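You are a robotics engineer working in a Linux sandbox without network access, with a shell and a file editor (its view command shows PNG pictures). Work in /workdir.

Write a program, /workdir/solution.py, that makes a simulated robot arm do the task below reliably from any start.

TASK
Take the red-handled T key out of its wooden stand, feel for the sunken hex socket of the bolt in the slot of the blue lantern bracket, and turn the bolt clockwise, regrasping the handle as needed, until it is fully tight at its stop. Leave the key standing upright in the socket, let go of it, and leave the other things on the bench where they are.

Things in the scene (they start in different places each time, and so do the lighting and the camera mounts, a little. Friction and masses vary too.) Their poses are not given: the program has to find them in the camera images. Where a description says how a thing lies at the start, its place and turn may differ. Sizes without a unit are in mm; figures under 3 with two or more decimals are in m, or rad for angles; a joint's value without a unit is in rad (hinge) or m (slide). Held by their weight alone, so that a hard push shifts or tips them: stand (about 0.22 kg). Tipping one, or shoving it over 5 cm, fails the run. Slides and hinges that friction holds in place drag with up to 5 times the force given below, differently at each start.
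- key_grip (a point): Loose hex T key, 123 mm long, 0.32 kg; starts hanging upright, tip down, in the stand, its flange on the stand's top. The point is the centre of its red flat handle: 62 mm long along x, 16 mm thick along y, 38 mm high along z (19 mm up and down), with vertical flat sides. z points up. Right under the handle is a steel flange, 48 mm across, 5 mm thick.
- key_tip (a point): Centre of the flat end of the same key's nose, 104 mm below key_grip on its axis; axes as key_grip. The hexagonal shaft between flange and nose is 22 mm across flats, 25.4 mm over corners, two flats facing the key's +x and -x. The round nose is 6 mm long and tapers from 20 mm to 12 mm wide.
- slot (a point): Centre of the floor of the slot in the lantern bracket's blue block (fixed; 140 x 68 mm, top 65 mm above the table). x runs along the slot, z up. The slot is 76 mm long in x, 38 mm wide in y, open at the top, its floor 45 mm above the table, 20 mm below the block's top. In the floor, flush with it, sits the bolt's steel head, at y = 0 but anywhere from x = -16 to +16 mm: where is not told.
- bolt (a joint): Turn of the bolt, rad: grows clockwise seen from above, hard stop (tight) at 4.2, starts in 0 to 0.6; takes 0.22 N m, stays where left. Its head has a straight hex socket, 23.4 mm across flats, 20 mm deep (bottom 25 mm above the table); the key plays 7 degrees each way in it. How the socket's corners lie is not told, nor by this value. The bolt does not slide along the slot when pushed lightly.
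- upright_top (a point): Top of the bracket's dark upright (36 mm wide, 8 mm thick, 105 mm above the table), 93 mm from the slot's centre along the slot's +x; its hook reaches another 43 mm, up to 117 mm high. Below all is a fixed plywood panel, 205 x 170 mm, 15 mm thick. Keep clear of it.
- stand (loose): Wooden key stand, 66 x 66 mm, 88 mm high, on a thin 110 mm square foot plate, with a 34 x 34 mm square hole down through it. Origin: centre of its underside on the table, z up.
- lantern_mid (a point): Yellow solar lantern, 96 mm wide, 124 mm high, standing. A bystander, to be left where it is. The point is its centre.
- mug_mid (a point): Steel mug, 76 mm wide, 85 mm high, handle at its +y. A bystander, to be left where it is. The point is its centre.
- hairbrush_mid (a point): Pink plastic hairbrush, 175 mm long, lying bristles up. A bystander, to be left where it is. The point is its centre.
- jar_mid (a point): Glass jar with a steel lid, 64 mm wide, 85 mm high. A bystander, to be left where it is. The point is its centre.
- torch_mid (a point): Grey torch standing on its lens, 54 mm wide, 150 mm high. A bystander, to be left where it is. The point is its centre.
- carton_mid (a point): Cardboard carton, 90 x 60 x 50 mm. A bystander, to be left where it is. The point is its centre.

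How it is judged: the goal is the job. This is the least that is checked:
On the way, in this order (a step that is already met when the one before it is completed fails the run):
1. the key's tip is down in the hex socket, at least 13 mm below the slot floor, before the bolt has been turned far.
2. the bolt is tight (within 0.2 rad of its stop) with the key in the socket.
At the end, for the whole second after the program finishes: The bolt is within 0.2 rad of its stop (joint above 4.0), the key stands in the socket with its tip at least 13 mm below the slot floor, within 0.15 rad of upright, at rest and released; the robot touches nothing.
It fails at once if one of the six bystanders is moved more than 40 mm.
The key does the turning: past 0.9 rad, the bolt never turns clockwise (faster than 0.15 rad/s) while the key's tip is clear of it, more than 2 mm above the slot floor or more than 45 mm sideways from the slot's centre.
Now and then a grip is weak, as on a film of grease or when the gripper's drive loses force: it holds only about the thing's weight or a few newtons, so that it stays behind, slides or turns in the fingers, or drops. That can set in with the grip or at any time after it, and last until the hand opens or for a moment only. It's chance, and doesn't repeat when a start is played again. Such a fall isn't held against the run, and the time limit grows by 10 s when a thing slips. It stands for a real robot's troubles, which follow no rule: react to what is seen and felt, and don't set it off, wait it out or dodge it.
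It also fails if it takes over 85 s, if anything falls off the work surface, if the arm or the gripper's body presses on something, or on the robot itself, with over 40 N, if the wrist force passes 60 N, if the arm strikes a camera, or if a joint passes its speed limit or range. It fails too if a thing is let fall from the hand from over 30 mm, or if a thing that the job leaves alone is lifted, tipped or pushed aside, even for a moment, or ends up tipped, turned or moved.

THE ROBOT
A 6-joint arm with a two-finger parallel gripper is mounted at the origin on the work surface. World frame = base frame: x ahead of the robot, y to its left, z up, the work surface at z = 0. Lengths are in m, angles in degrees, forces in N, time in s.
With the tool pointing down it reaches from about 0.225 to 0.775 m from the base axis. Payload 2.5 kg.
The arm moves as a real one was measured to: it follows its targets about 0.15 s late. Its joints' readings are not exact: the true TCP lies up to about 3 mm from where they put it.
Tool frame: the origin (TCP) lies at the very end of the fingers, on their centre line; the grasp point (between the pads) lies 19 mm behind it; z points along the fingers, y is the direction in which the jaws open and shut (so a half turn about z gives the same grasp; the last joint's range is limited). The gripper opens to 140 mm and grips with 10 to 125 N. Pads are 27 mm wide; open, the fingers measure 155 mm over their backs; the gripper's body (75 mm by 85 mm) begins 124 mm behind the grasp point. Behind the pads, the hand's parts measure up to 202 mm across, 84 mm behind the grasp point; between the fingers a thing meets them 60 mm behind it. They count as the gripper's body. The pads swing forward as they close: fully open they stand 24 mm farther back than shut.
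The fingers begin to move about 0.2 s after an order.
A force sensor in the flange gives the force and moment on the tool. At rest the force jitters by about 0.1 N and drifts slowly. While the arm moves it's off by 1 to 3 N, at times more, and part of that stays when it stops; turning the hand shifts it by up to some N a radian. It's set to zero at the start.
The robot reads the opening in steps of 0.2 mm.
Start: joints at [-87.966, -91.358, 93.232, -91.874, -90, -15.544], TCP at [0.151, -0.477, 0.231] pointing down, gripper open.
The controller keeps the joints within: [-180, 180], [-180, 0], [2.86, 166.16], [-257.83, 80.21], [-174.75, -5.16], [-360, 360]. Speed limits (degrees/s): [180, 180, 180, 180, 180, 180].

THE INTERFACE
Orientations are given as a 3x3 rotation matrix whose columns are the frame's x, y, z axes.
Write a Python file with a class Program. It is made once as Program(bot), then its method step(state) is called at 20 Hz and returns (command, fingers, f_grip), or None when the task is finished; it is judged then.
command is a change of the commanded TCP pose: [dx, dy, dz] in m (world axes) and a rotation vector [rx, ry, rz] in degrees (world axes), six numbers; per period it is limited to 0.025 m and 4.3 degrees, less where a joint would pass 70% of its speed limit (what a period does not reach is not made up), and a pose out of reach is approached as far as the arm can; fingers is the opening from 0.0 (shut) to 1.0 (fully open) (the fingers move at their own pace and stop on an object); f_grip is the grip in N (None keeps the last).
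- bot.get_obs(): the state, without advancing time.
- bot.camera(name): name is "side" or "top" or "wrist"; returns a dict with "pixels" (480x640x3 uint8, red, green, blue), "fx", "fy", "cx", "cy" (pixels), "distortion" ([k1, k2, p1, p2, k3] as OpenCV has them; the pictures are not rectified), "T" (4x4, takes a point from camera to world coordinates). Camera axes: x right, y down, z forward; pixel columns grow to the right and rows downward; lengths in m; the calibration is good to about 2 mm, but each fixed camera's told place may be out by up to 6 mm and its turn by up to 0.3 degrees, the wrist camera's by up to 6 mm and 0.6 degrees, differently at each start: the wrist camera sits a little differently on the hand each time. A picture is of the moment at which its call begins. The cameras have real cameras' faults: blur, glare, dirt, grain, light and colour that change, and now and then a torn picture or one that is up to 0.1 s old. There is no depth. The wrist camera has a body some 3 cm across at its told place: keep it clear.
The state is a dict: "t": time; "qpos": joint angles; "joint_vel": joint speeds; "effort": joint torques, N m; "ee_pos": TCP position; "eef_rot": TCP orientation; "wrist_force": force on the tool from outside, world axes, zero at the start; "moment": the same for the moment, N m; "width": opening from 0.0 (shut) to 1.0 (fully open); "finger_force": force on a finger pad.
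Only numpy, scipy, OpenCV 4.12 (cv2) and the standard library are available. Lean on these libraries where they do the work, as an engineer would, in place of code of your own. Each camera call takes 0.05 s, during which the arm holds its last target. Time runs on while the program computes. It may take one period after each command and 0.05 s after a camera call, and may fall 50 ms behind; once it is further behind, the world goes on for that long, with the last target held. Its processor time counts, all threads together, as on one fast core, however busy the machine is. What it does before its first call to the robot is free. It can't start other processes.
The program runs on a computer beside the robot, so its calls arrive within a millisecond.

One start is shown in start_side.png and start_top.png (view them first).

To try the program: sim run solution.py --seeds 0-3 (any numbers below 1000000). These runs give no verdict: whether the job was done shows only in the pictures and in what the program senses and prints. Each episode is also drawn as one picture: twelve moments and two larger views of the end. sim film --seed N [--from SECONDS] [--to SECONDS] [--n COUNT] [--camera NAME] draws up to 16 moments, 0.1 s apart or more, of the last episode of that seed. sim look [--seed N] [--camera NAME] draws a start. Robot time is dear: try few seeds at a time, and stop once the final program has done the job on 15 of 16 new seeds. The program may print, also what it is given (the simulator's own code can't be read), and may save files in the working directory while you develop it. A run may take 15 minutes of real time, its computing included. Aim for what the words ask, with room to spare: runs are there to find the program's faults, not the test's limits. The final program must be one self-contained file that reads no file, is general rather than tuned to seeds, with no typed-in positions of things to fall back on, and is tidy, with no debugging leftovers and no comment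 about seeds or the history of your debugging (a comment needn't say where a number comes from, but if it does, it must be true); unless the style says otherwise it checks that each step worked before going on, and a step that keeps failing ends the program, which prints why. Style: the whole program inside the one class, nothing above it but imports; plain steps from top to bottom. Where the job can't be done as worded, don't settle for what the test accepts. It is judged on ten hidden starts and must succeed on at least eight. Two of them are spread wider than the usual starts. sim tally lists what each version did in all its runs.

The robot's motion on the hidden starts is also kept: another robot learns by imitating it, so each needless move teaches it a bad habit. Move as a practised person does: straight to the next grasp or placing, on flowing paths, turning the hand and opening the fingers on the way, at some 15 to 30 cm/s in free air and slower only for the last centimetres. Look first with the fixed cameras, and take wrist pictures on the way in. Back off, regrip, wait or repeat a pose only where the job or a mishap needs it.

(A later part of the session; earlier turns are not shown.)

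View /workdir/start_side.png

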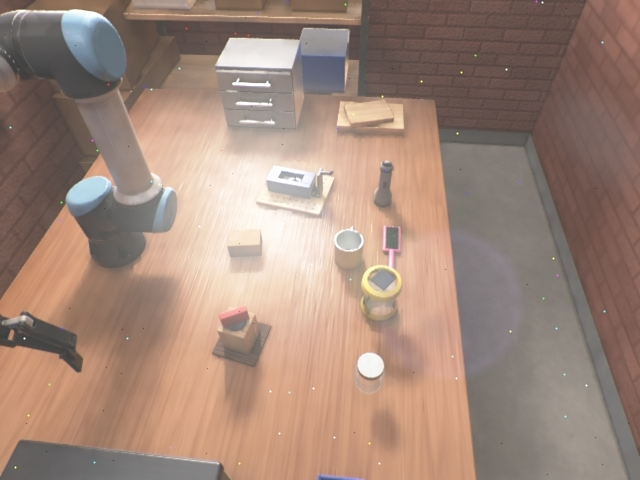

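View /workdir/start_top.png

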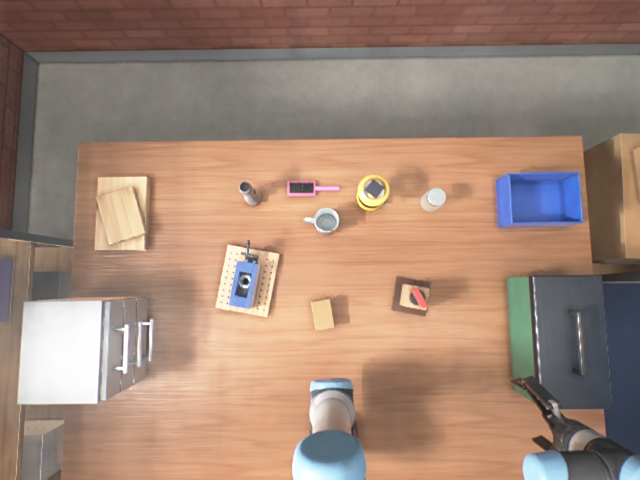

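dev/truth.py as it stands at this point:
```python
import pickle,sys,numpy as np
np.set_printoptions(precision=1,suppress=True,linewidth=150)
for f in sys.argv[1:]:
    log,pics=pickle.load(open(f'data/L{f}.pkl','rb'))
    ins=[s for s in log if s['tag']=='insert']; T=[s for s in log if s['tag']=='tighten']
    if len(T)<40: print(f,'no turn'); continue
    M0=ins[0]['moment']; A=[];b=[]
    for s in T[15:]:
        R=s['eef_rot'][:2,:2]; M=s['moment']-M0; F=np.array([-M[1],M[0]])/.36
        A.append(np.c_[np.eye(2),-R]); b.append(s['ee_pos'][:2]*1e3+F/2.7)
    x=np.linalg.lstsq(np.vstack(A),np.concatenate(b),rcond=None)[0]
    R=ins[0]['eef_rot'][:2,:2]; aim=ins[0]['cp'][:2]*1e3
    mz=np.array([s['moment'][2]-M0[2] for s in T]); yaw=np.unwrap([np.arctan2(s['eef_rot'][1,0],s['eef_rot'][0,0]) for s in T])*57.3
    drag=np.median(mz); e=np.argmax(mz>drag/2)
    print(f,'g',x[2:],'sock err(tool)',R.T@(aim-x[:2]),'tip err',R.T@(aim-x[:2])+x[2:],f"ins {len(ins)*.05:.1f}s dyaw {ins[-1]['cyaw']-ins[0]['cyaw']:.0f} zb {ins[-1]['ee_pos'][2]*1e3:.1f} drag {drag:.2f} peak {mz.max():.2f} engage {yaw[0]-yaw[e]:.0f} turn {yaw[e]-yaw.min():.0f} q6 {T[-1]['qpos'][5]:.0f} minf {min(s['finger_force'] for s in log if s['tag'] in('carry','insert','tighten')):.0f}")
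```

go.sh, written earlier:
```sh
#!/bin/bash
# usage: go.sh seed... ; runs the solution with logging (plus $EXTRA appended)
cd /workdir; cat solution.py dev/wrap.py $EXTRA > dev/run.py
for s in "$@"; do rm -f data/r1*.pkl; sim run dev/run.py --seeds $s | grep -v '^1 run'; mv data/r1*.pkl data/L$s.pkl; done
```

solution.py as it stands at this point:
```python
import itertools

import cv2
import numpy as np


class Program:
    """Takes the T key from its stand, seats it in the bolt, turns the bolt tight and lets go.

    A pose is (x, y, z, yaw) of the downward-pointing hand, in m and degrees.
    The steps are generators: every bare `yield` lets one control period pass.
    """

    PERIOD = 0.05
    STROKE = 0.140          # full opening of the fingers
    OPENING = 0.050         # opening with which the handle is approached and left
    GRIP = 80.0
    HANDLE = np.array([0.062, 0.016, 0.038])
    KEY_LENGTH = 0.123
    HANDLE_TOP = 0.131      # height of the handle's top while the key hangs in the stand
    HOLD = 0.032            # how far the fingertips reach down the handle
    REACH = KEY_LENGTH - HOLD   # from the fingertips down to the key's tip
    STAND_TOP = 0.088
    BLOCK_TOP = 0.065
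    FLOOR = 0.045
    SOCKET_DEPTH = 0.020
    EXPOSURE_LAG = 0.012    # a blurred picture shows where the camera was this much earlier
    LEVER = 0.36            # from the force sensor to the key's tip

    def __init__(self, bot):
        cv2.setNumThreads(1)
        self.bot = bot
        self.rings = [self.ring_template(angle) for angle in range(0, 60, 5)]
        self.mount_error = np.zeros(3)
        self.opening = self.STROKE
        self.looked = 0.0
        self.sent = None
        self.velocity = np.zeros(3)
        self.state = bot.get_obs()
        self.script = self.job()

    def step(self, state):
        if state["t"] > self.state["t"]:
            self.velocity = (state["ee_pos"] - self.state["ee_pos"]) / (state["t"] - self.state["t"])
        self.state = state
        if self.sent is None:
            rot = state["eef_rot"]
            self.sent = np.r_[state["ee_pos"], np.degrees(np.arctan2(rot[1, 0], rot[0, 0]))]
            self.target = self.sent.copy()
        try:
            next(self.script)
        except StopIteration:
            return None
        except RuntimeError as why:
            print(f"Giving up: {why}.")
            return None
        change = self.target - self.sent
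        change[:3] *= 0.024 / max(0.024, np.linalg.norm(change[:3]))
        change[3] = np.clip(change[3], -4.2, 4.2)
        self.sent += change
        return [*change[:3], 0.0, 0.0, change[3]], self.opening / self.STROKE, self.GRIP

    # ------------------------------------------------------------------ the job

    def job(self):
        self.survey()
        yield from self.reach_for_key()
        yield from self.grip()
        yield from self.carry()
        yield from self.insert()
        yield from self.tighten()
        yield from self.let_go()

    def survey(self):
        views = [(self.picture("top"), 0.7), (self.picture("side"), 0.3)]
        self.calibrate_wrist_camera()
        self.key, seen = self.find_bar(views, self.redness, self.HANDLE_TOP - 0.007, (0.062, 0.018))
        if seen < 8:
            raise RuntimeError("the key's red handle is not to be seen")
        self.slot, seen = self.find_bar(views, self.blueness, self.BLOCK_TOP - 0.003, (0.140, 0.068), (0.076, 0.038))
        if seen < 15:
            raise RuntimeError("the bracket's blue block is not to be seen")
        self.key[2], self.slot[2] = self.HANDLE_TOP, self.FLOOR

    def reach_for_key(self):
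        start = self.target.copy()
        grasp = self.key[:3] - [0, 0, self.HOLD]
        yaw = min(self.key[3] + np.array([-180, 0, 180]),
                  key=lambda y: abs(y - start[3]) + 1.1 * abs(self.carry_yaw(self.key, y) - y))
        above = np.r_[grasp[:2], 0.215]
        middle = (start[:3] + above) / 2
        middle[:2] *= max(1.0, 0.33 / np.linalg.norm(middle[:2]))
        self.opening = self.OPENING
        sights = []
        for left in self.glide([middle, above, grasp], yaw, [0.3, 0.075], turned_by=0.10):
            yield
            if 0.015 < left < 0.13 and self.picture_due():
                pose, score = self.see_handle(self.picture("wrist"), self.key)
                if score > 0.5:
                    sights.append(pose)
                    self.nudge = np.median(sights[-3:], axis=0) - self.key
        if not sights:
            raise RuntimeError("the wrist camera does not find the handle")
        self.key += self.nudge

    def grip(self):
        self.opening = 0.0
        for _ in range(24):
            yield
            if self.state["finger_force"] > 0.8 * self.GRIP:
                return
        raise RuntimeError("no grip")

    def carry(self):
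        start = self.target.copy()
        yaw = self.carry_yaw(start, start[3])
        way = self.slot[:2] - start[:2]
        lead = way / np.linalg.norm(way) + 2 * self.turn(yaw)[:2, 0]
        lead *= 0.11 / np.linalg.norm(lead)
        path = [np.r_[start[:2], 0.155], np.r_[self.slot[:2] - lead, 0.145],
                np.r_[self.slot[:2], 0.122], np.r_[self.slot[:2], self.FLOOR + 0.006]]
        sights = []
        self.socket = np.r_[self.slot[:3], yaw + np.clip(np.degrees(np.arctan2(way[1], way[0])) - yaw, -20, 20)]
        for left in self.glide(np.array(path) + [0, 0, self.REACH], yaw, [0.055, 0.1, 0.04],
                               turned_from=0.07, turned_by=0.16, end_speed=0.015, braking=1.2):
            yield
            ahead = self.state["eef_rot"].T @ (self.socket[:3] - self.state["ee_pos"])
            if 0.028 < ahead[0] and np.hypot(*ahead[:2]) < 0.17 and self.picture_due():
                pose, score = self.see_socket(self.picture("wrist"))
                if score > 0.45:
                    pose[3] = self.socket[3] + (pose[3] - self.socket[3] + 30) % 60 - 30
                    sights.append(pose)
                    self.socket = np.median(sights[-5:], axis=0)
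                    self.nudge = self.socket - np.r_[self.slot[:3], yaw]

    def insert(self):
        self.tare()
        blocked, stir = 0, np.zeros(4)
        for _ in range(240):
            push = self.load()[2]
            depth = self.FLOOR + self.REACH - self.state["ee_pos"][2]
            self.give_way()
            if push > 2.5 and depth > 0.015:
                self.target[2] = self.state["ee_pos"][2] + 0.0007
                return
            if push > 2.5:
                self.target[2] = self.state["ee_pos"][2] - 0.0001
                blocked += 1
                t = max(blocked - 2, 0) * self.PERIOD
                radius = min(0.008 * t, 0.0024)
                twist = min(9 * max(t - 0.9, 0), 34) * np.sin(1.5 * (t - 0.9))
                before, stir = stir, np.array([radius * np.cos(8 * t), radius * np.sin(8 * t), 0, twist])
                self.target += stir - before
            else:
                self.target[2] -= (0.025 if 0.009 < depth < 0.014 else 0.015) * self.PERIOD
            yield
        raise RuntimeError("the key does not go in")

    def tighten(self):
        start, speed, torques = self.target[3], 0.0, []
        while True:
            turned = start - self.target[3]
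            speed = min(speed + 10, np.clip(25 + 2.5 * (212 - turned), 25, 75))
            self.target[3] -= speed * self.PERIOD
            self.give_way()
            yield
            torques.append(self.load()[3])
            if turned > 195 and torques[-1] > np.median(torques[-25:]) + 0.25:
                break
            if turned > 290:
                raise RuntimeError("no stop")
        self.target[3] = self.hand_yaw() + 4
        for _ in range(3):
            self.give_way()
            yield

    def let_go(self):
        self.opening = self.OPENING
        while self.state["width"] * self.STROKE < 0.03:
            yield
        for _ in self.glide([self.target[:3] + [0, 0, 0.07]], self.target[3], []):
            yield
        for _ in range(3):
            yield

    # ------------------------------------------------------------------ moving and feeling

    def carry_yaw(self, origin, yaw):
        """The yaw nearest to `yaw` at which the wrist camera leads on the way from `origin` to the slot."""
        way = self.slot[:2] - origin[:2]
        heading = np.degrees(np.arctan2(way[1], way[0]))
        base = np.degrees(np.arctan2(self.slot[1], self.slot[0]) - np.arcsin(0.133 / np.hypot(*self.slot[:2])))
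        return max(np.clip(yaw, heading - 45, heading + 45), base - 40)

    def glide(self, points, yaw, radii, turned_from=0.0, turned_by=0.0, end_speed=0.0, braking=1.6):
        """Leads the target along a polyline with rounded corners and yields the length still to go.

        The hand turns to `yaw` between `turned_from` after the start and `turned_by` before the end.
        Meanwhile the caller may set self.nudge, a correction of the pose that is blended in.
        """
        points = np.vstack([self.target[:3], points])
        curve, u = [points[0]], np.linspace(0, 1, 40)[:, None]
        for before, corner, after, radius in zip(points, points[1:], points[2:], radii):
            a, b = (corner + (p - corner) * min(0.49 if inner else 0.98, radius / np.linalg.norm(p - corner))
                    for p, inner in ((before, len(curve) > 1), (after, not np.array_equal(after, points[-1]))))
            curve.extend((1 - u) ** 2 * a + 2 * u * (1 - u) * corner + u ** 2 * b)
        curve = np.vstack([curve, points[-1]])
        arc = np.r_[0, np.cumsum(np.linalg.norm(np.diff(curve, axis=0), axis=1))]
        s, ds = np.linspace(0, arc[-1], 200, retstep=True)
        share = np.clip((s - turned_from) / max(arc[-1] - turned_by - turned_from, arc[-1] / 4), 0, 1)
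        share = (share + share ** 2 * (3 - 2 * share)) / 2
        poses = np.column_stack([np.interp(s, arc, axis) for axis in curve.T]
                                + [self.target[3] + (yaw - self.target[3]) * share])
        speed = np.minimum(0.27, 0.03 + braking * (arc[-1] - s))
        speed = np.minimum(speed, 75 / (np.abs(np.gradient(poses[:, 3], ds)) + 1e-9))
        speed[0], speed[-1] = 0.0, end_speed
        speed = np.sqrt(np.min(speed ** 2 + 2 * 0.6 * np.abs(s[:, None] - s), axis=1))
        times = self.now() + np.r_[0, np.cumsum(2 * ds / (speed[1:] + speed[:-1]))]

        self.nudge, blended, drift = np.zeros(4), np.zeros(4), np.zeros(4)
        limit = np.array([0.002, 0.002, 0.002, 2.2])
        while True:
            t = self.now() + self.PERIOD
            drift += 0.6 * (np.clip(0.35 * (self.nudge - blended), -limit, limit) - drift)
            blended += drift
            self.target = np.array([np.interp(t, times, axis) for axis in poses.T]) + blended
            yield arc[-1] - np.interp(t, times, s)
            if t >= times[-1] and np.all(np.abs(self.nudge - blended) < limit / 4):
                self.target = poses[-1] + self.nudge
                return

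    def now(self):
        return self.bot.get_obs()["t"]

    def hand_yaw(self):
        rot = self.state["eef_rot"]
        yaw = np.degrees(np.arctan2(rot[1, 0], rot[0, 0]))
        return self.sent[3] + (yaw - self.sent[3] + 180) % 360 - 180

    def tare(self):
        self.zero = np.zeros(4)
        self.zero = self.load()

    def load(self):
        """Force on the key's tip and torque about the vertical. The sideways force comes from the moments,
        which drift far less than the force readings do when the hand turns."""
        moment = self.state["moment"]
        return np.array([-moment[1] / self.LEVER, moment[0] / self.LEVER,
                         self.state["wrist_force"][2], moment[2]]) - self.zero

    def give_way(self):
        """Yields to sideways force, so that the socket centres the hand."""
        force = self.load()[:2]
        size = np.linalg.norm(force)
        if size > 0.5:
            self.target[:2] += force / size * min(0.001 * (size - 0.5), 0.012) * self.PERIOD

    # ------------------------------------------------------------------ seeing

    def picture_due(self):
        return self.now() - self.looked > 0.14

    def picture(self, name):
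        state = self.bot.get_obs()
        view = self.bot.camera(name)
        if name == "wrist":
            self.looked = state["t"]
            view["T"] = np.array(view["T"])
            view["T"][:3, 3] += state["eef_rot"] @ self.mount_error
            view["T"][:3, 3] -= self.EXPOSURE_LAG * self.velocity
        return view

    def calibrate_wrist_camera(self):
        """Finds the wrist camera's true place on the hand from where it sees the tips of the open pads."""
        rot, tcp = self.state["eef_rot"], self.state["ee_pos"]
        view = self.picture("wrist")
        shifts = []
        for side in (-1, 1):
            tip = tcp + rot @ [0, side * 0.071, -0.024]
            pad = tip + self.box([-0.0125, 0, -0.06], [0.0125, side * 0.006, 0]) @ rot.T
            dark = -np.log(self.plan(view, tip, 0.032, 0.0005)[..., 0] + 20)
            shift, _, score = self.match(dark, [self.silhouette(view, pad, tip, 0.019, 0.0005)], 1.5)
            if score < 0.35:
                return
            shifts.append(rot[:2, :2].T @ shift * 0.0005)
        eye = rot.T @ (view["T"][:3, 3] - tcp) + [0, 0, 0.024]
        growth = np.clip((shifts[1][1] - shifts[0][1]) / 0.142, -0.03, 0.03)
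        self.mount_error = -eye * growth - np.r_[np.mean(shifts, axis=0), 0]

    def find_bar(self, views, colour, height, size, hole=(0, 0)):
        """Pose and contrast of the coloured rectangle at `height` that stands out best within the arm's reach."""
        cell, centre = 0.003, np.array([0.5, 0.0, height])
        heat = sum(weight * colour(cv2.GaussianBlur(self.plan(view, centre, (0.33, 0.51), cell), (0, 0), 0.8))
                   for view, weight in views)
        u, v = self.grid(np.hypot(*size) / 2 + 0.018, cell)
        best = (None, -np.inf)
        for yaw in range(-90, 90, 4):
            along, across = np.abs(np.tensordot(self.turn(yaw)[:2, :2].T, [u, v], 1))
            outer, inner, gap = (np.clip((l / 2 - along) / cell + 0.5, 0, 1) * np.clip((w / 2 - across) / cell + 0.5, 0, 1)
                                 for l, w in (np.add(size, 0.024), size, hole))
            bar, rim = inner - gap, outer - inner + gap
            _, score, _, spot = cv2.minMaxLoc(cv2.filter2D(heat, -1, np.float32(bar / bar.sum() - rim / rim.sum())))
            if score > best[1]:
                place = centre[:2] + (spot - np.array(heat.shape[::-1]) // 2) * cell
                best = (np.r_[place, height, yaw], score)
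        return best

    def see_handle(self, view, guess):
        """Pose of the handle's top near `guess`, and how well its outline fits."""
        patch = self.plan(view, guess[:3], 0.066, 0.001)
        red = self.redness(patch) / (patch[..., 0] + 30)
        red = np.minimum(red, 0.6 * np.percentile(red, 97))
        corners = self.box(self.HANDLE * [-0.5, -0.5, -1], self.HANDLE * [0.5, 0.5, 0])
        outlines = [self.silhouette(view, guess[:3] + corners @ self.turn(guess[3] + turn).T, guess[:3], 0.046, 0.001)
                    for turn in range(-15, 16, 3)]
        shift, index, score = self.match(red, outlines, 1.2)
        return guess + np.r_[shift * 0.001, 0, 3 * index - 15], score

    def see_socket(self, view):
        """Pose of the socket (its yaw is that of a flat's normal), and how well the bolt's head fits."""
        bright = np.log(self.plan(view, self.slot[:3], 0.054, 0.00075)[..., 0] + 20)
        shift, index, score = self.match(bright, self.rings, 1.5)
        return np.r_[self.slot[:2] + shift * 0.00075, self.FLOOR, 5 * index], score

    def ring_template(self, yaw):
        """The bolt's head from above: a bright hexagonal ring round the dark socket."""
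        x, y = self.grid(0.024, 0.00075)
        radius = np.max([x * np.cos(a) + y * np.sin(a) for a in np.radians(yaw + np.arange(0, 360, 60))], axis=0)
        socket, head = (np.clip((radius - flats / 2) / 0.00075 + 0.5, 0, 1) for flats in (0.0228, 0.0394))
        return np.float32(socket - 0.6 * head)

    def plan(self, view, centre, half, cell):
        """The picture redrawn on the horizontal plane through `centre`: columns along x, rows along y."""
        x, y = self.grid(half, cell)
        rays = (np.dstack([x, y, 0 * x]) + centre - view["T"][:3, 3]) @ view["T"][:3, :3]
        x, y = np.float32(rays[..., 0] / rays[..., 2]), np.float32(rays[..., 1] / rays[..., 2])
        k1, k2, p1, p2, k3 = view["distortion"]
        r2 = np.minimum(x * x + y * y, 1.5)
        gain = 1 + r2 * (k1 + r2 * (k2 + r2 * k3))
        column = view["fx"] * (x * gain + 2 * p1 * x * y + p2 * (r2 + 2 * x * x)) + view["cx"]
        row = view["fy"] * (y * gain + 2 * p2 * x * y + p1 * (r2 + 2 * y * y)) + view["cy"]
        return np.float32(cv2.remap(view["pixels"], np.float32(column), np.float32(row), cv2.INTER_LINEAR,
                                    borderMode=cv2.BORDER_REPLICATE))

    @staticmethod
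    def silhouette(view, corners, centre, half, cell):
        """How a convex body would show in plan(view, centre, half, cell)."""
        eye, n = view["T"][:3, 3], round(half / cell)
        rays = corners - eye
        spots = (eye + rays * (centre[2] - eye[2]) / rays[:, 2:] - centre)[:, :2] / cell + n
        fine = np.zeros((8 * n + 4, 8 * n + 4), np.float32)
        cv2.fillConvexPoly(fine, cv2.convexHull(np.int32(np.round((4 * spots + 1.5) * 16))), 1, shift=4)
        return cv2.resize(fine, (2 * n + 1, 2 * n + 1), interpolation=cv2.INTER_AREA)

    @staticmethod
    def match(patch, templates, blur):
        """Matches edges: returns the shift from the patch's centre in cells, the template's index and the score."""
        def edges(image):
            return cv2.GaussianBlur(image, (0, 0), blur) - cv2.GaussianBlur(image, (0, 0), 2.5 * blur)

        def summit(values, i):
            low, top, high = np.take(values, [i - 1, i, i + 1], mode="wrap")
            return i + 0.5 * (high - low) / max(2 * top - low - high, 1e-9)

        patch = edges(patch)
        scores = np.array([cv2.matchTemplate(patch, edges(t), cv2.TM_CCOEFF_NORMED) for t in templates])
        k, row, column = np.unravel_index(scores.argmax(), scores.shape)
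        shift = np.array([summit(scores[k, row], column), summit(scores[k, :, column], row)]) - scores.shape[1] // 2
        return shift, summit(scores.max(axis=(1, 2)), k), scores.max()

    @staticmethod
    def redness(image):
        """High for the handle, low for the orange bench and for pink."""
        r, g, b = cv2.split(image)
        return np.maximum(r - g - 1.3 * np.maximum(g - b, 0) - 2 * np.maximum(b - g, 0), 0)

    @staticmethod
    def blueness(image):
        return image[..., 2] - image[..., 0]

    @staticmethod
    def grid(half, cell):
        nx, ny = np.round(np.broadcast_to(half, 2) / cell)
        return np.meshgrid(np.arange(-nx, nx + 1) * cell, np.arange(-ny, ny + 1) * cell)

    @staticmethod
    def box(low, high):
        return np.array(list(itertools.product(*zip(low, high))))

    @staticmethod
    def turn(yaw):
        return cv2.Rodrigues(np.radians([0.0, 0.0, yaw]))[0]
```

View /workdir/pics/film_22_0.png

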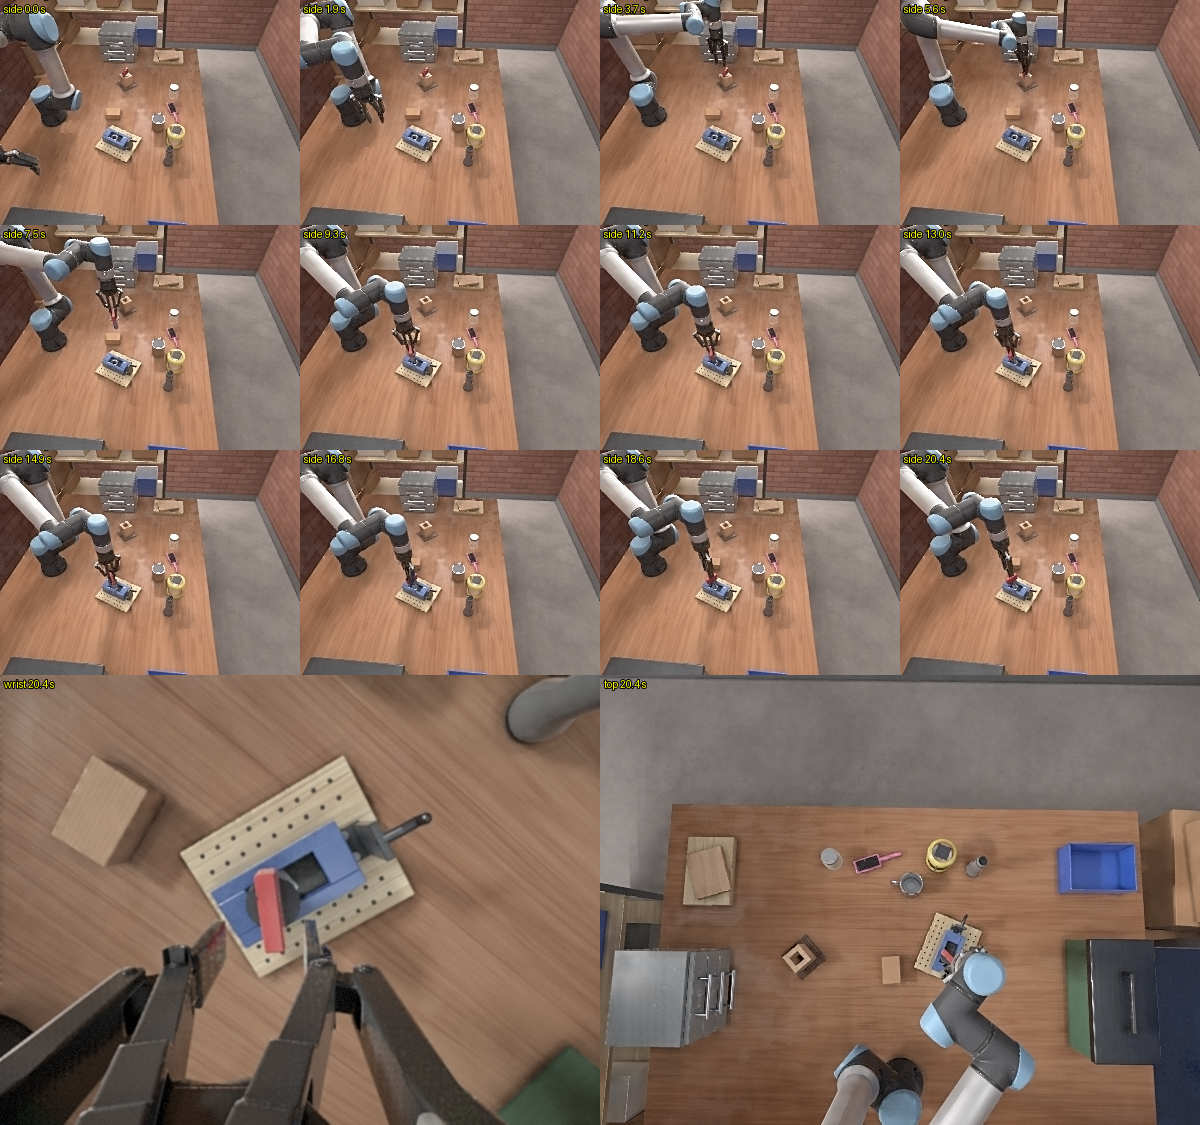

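```bash
cd /workdir; cat > dev/v6.py <<'E'
import pickle,sys,cv2,numpy as np
sys.path.insert(0,'.')
from solution import Program
class B:
    def get_obs(s): return {}
P=Program(B()); rows=[]
for f in sys.argv[1:]:
    log,pics=pickle.load(open(f'data/L{f}.pkl','rb'))
    cs=[c for c in pics if c.get('res') and c['res'][0][0]=='handle'][-4:]; r=[]
    for c in cs:
        g=c['res'][0][1][0]; p=P.plan(c,g[:3],.048,.0004); red=P.redness(p)/(p[...,0]+30); red=np.minimum(red,.6*np.percentile(red,95))
        cor=P.box(P.HANDLE*[-.5,-.5,-1],P.HANDLE*[.5,.5,0])@P.turn(g[3]).T+g[:3]
        t=P.silhouette(c,cor,g[:3],.048,.0004); im=p.astype(np.uint8)[...,::-1].copy(); m=cv2.cvtColor((red/red.max()*255).astype(np.uint8),8)
        cv2.drawContours(m,cv2.findContours((t>.5).astype(np.uint8),0,1)[0],-1,(0,255,0),1); r+=[im,m]
    rows.append(np.hstack(r))
cv2.imwrite('m.png',np.vstack(rows))
E
python dev/v6.py 0 1 2 11 18 37
```

View /workdir/m.png

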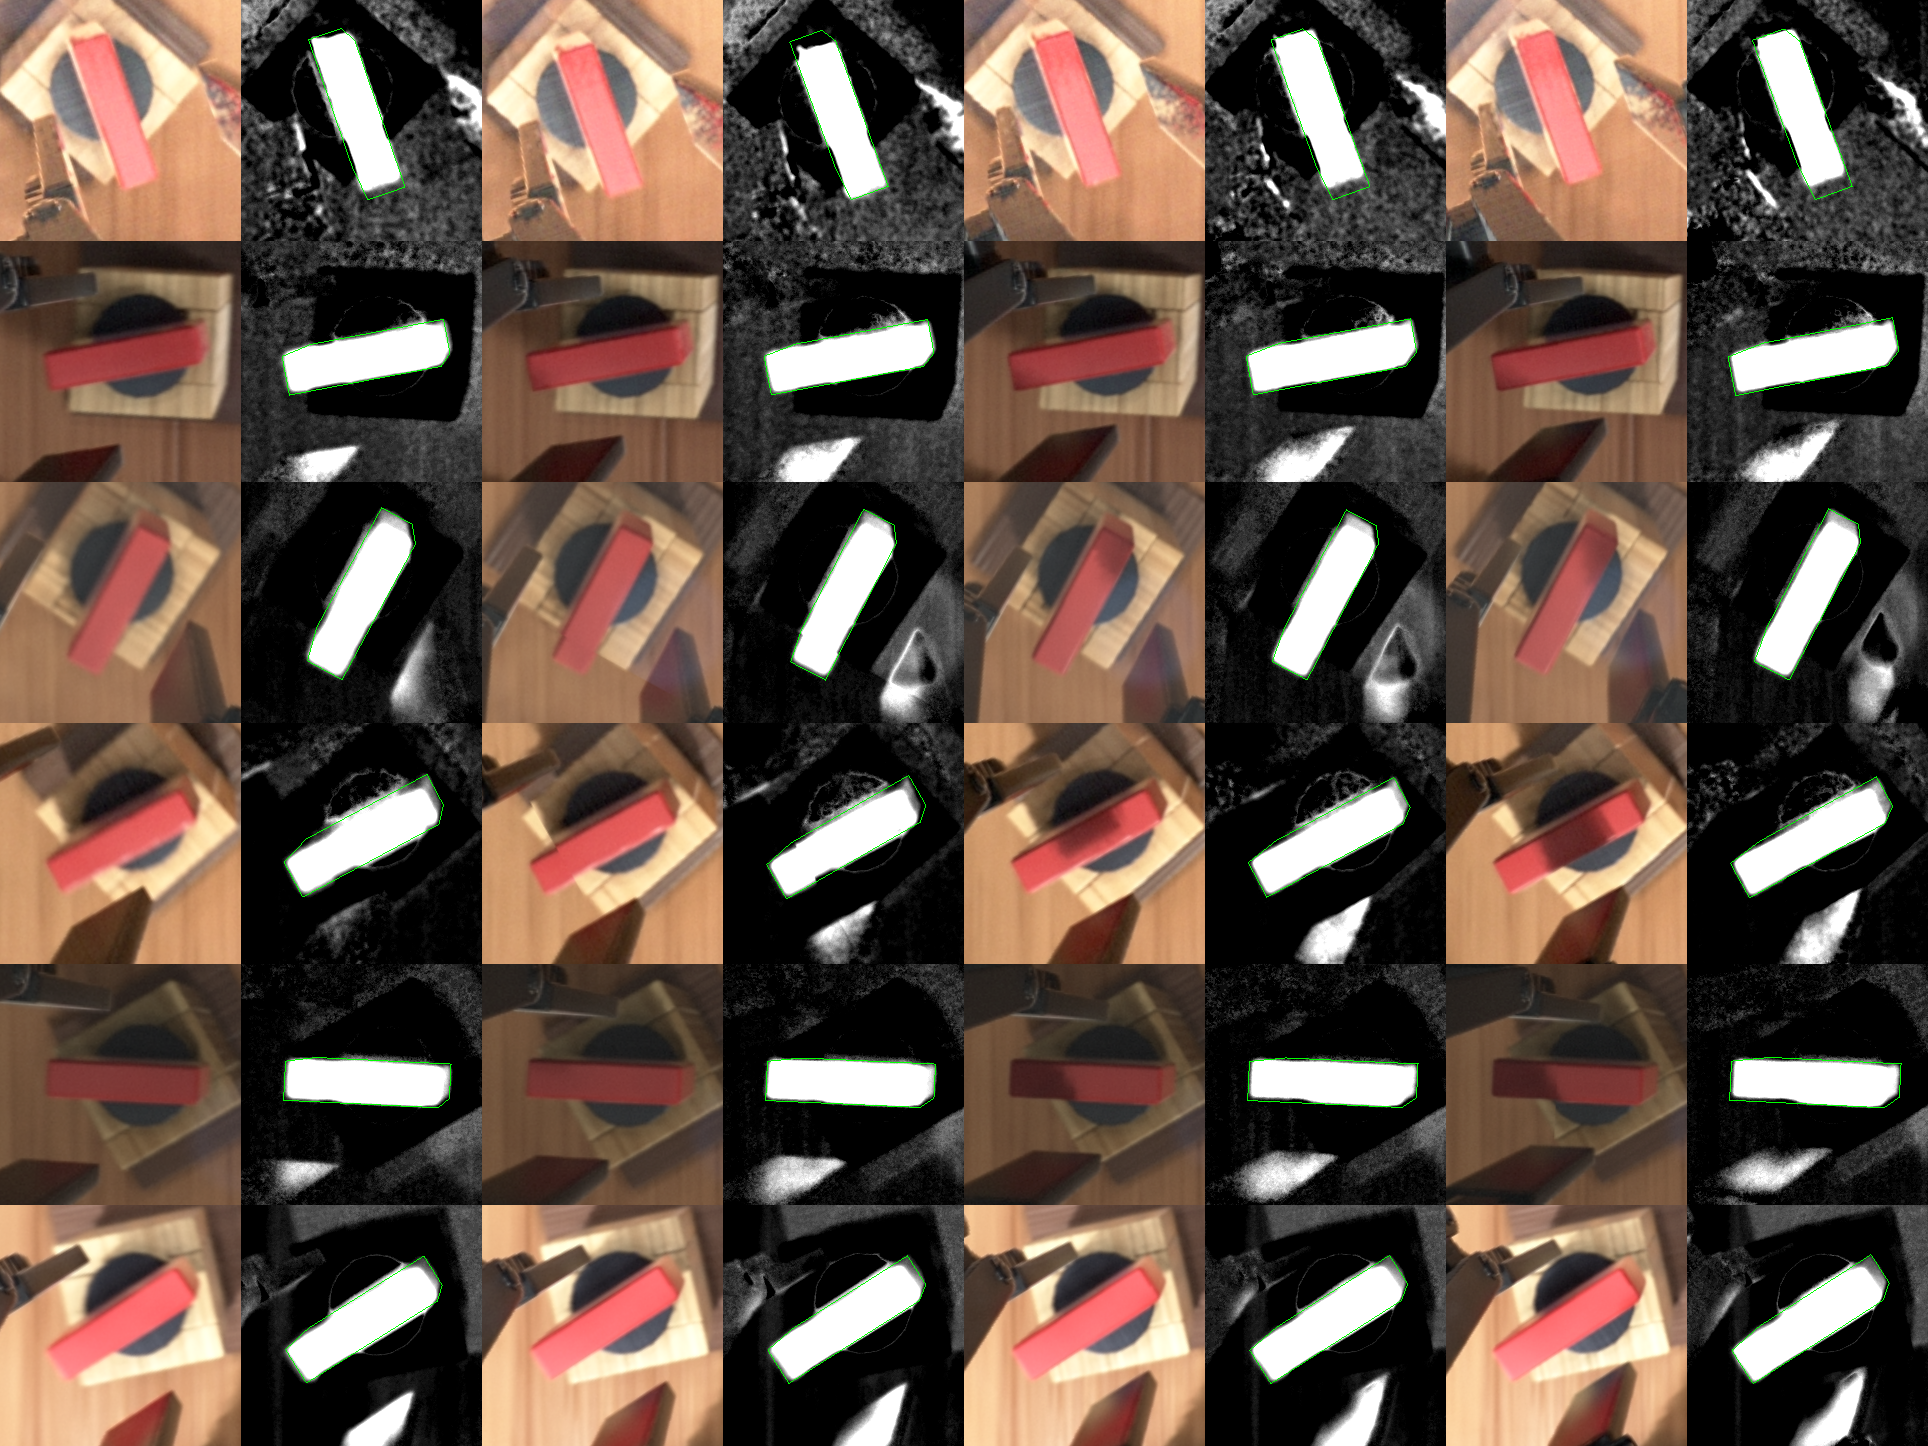

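```bash
cd /workdir; cat > dev/v7.py <<'E'
import pickle,sys,cv2,numpy as np
sys.path.insert(0,'.')
from solution import Program
class B:
    def get_obs(s): return {}
P=Program(B()); np.set_printoptions(precision=1,suppress=True,linewidth=170)
def see(self,view,guess,w,sat):
        patch = self.plan(view, guess[:3], 0.066, 0.001)
        red = self.redness(patch) / (patch[..., 0] + 30)
        red = np.minimum(red, sat * np.percentile(red, 97))
        corners = self.box(self.HANDLE * [-0.5, -0.5, -1], self.HANDLE * [0.5, 0.5, 0])
        S=lambda c,turn:self.silhouette(view, guess[:3] + c @ self.turn(guess[3] + turn).T, guess[:3], 0.046, 0.001)
        outlines = [w*S(corners,t)+(1-w)*S(corners[1::2],t) for t in range(-15, 16, 3)]
        shift, index, score = self.match(red, outlines, 1.2)
        return guess + np.r_[shift * 0.001, 0, 3 * index - 15], score
for w,sat in ((1,.6),(.5,.6),(.5,.8),(.35,.8),(.35,1),(.2,1)):
  print(w,sat)
  for f,g in ((0,5.4),(1,1.4),(2,.4),(11,1.2),(18,-.4),(37,1.0)):
    log,pics=pickle.load(open(f'data/L{f}.pkl','rb')); s=[s for s in log if s['tag']=='grip'][-1]
    cs=[c for c in pics if c.get('res') and c['res'][0][0]=='handle'][-4:]
    r=[see(P,c,c['res'][0][1][0]+[.003,.002,0,1],w,sat) for c in cs]
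    e=np.array([s['eef_rot'].T@(p[:3]-s['cp'])*1e3 for p,q in r])
    print('  ',f,e[:,0]-g,e[:,1],[round(float(q),2) for p,q in r])
E
python dev/v7.py
```

```text
1 0.6
   0 [-0.7 -0.1 -0.1 -5.9] [-0.8 -0.1 -0.1  0.1] [0.55, 0.57, 0.55, 0.53]
   1 [-1.9 -1.3 -1.  -0.1] [ 0.   0.  -0.2  0.3] [0.72, 0.71, 0.67, 0.64]
   2 [-0.1 -0.3  0.2 -1.3] [ 0.5  0.1 -0.3 -0.4] [0.76, 0.75, 0.73, 0.72]
   11 [-0.6  0.6 -1.1 -0.9] [ 1.3 -0.3 -0.3 -0.5] [0.65, 0.56, 0.65, 0.67]
   18 [ 1.4 -0.7  1.   0.6] [-0.  -0.1  0.3  0.1] [0.78, 0.78, 0.7, 0.67]
   37 [-0.8 -1.5 -0.9 -0.5] [ 0.5 -0.  -0.3 -0.1] [0.7, 0.73, 0.73, 0.7]
0.5 0.6
   0 [-0.5 -0.2 -0.2 -0.3] [-0.5  0.4  0.3  0.6] [0.62, 0.65, 0.63, 0.62]
   1 [-1.3 -0.8 -0.6  0.7] [0.7 0.6 0.6 1. ] [0.75, 0.74, 0.74, 0.71]
   2 [ 0.5  0.5  1.  -0.5] [0.9 0.5 0.1 0.1] [0.78, 0.79, 0.8, 0.81]
   11 [-0.3  0.8 -0.  -0.8] [ 1.5  0.2  0.  -0. ] [0.73, 0.69, 0.71, 0.73]
   18 [ 2.1 -0.4  1.6  1.2] [0.4 0.4 0.8 0.7] [0.8, 0.78, 0.76, 0.73]
   37 [-0.7 -0.3 -0.9 -0.4] [0.8 0.4 0.2 0.3] [0.7, 0.73, 0.73, 0.71]
0.5 0.8
   0 [ 0.7 -0.1 -0.1 -0.1] [-0.6  0.4  0.3  0.5] [0.69, 0.7, 0.7, 0.68]
   1 [-1.2 -0.6 -0.5  0.9] [0.8 0.7 0.6 1. ] [0.8, 0.79, 0.78, 0.75]
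   2 [ 0.8  0.6  1.1 -0.3] [1.1 0.6 0.2 0.2] [0.84, 0.83, 0.84, 0.84]
   11 [0.4 0.8 0.1 0.2] [ 1.9  0.4  0.2 -0. ] [0.78, 0.73, 0.76, 0.76]
   18 [ 2.1 -0.1  1.8  1.4] [0.5 0.4 0.9 0.7] [0.84, 0.83, 0.79, 0.77]
   37 [-0.6 -0.2  0.3 -0.3] [0.9 0.3 0.1 0.3] [0.74, 0.78, 0.78, 0.75]
0.35 0.8
   0 [ 0.6  0.9 -0.1  0.7] [-0.4  0.5  0.4  0.7] [0.72, 0.72, 0.71, 0.7]
   1 [-1.2 -0.6 -0.4  1. ] [0.9 0.8 0.8 1.1] [0.8, 0.79, 0.78, 0.76]
   2 [ 1.   0.8  1.3 -0.2] [1.3 0.8 0.3 0.4] [0.83, 0.83, 0.86, 0.86]
   11 [0.5 1.6 0.1 0.2] [1.9 0.5 0.3 0.1] [0.79, 0.76, 0.77, 0.78]
   18 [2.3 0.  2.  1.7] [0.6 0.5 1.  0.8] [0.86, 0.84, 0.81, 0.79]
   37 [ 0.4 -0.2  0.3 -0.3] [1.  0.5 0.3 0.5] [0.71, 0.77, 0.77, 0.73]
0.35 1
   0 [ 0.7  0.9 -0.1  0.7] [-0.5  0.5  0.5  0.7] [0.76, 0.75, 0.75, 0.73]
   1 [-1.1 -0.4 -0.3  1.2] [0.9 0.8 0.8 1.1] [0.84, 0.83, 0.82, 0.8]
   2 [ 1.1  1.   1.3 -0.1] [1.5 0.5 0.4 0.5] [0.85, 0.84, 0.86, 0.86]
   11 [0.5 1.6 0.1 0.2] [2.1 0.7 0.4 0.2] [0.81, 0.77, 0.79, 0.81]
   18 [2.4 0.2 2.  1.7] [0.7 0.6 1.  0.9] [0.87, 0.87, 0.83, 0.81]
   37 [ 0.4 -0.2  0.3 -0.3] [1.  0.5 0.3 0.5] [0.75, 0.79, 0.8, 0.76]
0.2 1
   0 [ 0.6  0.8 -0.2  0.6] [-0.3  0.7  0.6  0.9] [0.77, 0.76, 0.75, 0.75]
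   1 [-1.  -0.3 -0.2  1.3] [1.1 0.9 0.9 1.2] [0.83, 0.83, 0.82, 0.81]
   2 [0.4 1.2 1.4 0.2] [1.3 0.7 0.5 0.2] [0.85, 0.85, 0.87, 0.87]
   11 [0.6 1.6 0.2 0.2] [2.1 0.7 0.5 0.2] [0.81, 0.79, 0.8, 0.82]
   18 [2.6 0.3 2.2 1.9] [0.8 0.7 1.1 0.9] [0.89, 0.88, 0.84, 0.82]
   37 [ 0.4 -0.2  0.3  0.4] [1.2 0.7 0.5 0.2] [0.74, 0.78, 0.79, 0.74]
```

```bash
cd /workdir; python - <<'E'
s=open('solution.py').read()
s=s.replace('''        red = np.minimum(red, 0.6 * np.percentile(red, 97))
        corners = self.box(self.HANDLE * [-0.5, -0.5, -1], self.HANDLE * [0.5, 0.5, 0])
        outlines = [self.silhouette(view, guess[:3] + corners @ self.turn(guess[3] + turn).T, guess[:3], 0.046, 0.001)
                    for turn in range(-15, 16, 3)]
''','''        red = np.minimum(red, 0.9 * np.percentile(red, 97))
        outlines = []
        for turn in range(-15, 16, 3):
            corners = self.box(self.HANDLE * [-0.5, -0.5, -1], self.HANDLE * [0.5, 0.5, 0])
            corners = guess[:3] + corners @ self.turn(guess[3] + turn).T
            whole, top = (self.silhouette(view, c, guess[:3], 0.046, 0.001) for c in (corners, corners[1::2]))
            outlines.append(0.4 * whole + 0.6 * top)    # the sides mirror their surroundings and are less red
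''')
s=s.replace('''                    self.socket = np.median(sights[-5:], axis=0)
''','''                    # A stale picture shows the socket too far ahead, so the nearer sightings count.
                    fresh = sorted(sights[-4:], key=lambda sight: sight[:2] @ lead)[:2]
                    self.socket = np.r_[np.mean(fresh, axis=0)[:3], np.median(sights[-6:], axis=0)[3]]
''')
s=s.replace("0.028 < ahead[0]","0.022 < ahead[0]").replace("EXPOSURE_LAG = 0.012","EXPOSURE_LAG = 0.015")
s=s.replace('''                blocked += 1
''','''                if blocked == 0:
                    bearing = np.arctan2(felt[1], felt[0]) - 1.5
                blocked += 1
''').replace('''[radius * np.cos(8 * t), radius * np.sin(8 * t), 0, twist]''','''[radius * np.cos(bearing + 8 * t), radius * np.sin(bearing + 8 * t), 0, twist]''')
s=s.replace("min(0.008 * t, 0.0024)","min(0.012 * t, 0.0024)")
s=s.replace('''            else:
                self.target[2] -= (0.025''','''            else:
                felt = self.load()[:2]
                if blocked:
                    self.target[:2] += 0.4 * (self.state["ee_pos"][:2] - self.target[:2]) * (depth < 0.009)
                self.target[2] -= (0.025''').replace("blocked, stir = 0, np.zeros(4)","blocked, stir, felt = 0, np.zeros(4), np.zeros(2)")
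s=s.replace("+ 0.25:","+ 0.16:").replace("0.001 * (size - 0.5)","0.0014 * (size - 0.5)")
open('solution.py','w').write(s)
E
dev/go.sh 3 4 5 6 7 8 9 10 | grep -v -e peaks -e printed; python dev/truth.py 3 4 5 6 7 8 9 10
```

```text
seed 3: ran (18.0 s, 0.25 s of it while the program computed)
    reach_for_key@0.0 grip@3.5 carry@3.9 insert@8.0 tighten@11.1 let_go@14.9 job@16.6
seed 3 drawn, picture: /workdir/pics/film_23_3.png
seed 4: ran (20.15 s, 0.3 s of it while the program computed)
    reach_for_key@0.0 grip@5.2 carry@5.7 insert@9.4 tighten@12.5 let_go@17.1 job@18.7
seed 4 drawn, picture: /workdir/pics/film_24_4.png
seed 5: ran (16.45 s, 0.25 s of it while the program computed)
    reach_for_key@0.0 grip@3.4 carry@3.8 insert@7.5 tighten@9.2 let_go@13.4 job@15.0
seed 5 drawn, picture: /workdir/pics/film_25_5.png
seed 6: ran (19.67 s, 0.17 s of it while the program computed)
    reach_for_key@0.0 grip@4.9 carry@5.3 insert@9.5 tighten@12.5 let_go@16.6 job@18.2
seed 6 drawn, picture: /workdir/pics/film_26_6.png
seed 7: ran (17.8 s, 0.25 s of it while the program computed)
    reach_for_key@0.0 grip@3.3 carry@3.7 insert@7.4 tighten@10.4 let_go@14.8 job@16.4
seed 7 drawn, picture: /workdir/pics/film_27_7.png
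seed 8: ran (18.57 s, 0.22 s of it while the program computed)
    reach_for_key@0.0 grip@4.5 carry@4.9 insert@8.2 tighten@10.9 let_go@15.5 job@17.1
seed 8 drawn, picture: /workdir/pics/film_28_8.png
seed 9: ran (17.07 s, 0.27 s of it while the program computed)
    reach_for_key@0.0 grip@3.5 carry@3.9 insert@8.3 tighten@10.0 let_go@14.0 job@15.6
seed 9 drawn, picture: /workdir/pics/film_29_9.png
seed 10: ran (18.97 s, 0.28 s of it while the program computed)
    reach_for_key@0.0 grip@4.6 carry@5.0 insert@8.8 tighten@12.0 let_go@15.9 job@17.5
seed 10 drawn, picture: /workdir/pics/film_30_10.png
3 g [1.1 0.1] sock err(tool) [-1.4 -1.8] tip err [-0.2 -1.7] ins 3.1s dyaw 0 zb 116.0 drag 0.33 peak 0.74 engage 12 turn 212 q6 135 minf 79
4 g [0.6 0. ] sock err(tool) [-3.  -0.7] tip err [-2.3 -0.7] ins 3.1s dyaw 0 zb 116.0 drag 0.67 peak 1.03 engage 11 turn 231 q6 276 minf 79
5 g [0.4 0.1] sock err(tool) [-0.7 -0.2] tip err [-0.2 -0.2] ins 1.7s dyaw 0 zb 116.8 drag 0.72 peak 1.02 engage 15 turn 218 q6 181 minf 79
6 g [ 1.9 -0.1] sock err(tool) [-3.3  0.9] tip err [-1.4  0.8] ins 3.1s dyaw 1 zb 117.4 drag 0.48 peak 0.78 engage 11 turn 219 q6 261 minf 68
7 g [-0.3 -0.1] sock err(tool) [-2.3  0.1] tip err [-2.6  0. ] ins 3.0s dyaw 0 zb 117.6 drag 0.38 peak 0.76 engage 11 turn 225 q6 216 minf 78
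8 g [0.6 0.1] sock err(tool) [-2.1  0.5] tip err [-1.5  0.6] ins 2.7s dyaw 0 zb 116.7 drag 1.05 peak 1.34 engage 11 turn 232 q6 252 minf 78
9 g [0.4 0.1] sock err(tool) [-0.2  0.4] tip err [0.2 0.5] ins 1.7s dyaw 0 zb 116.7 drag 0.49 peak 0.92 engage 11 turn 217 q6 175 minf 79
10 g [-0.4 -0.1] sock err(tool) [-2.3 -0.5] tip err [-2.6 -0.6] ins 3.2s dyaw 1 zb 116.9 drag 0.86 peak 1.18 engage 11 turn 215 q6 264 minf 78
```

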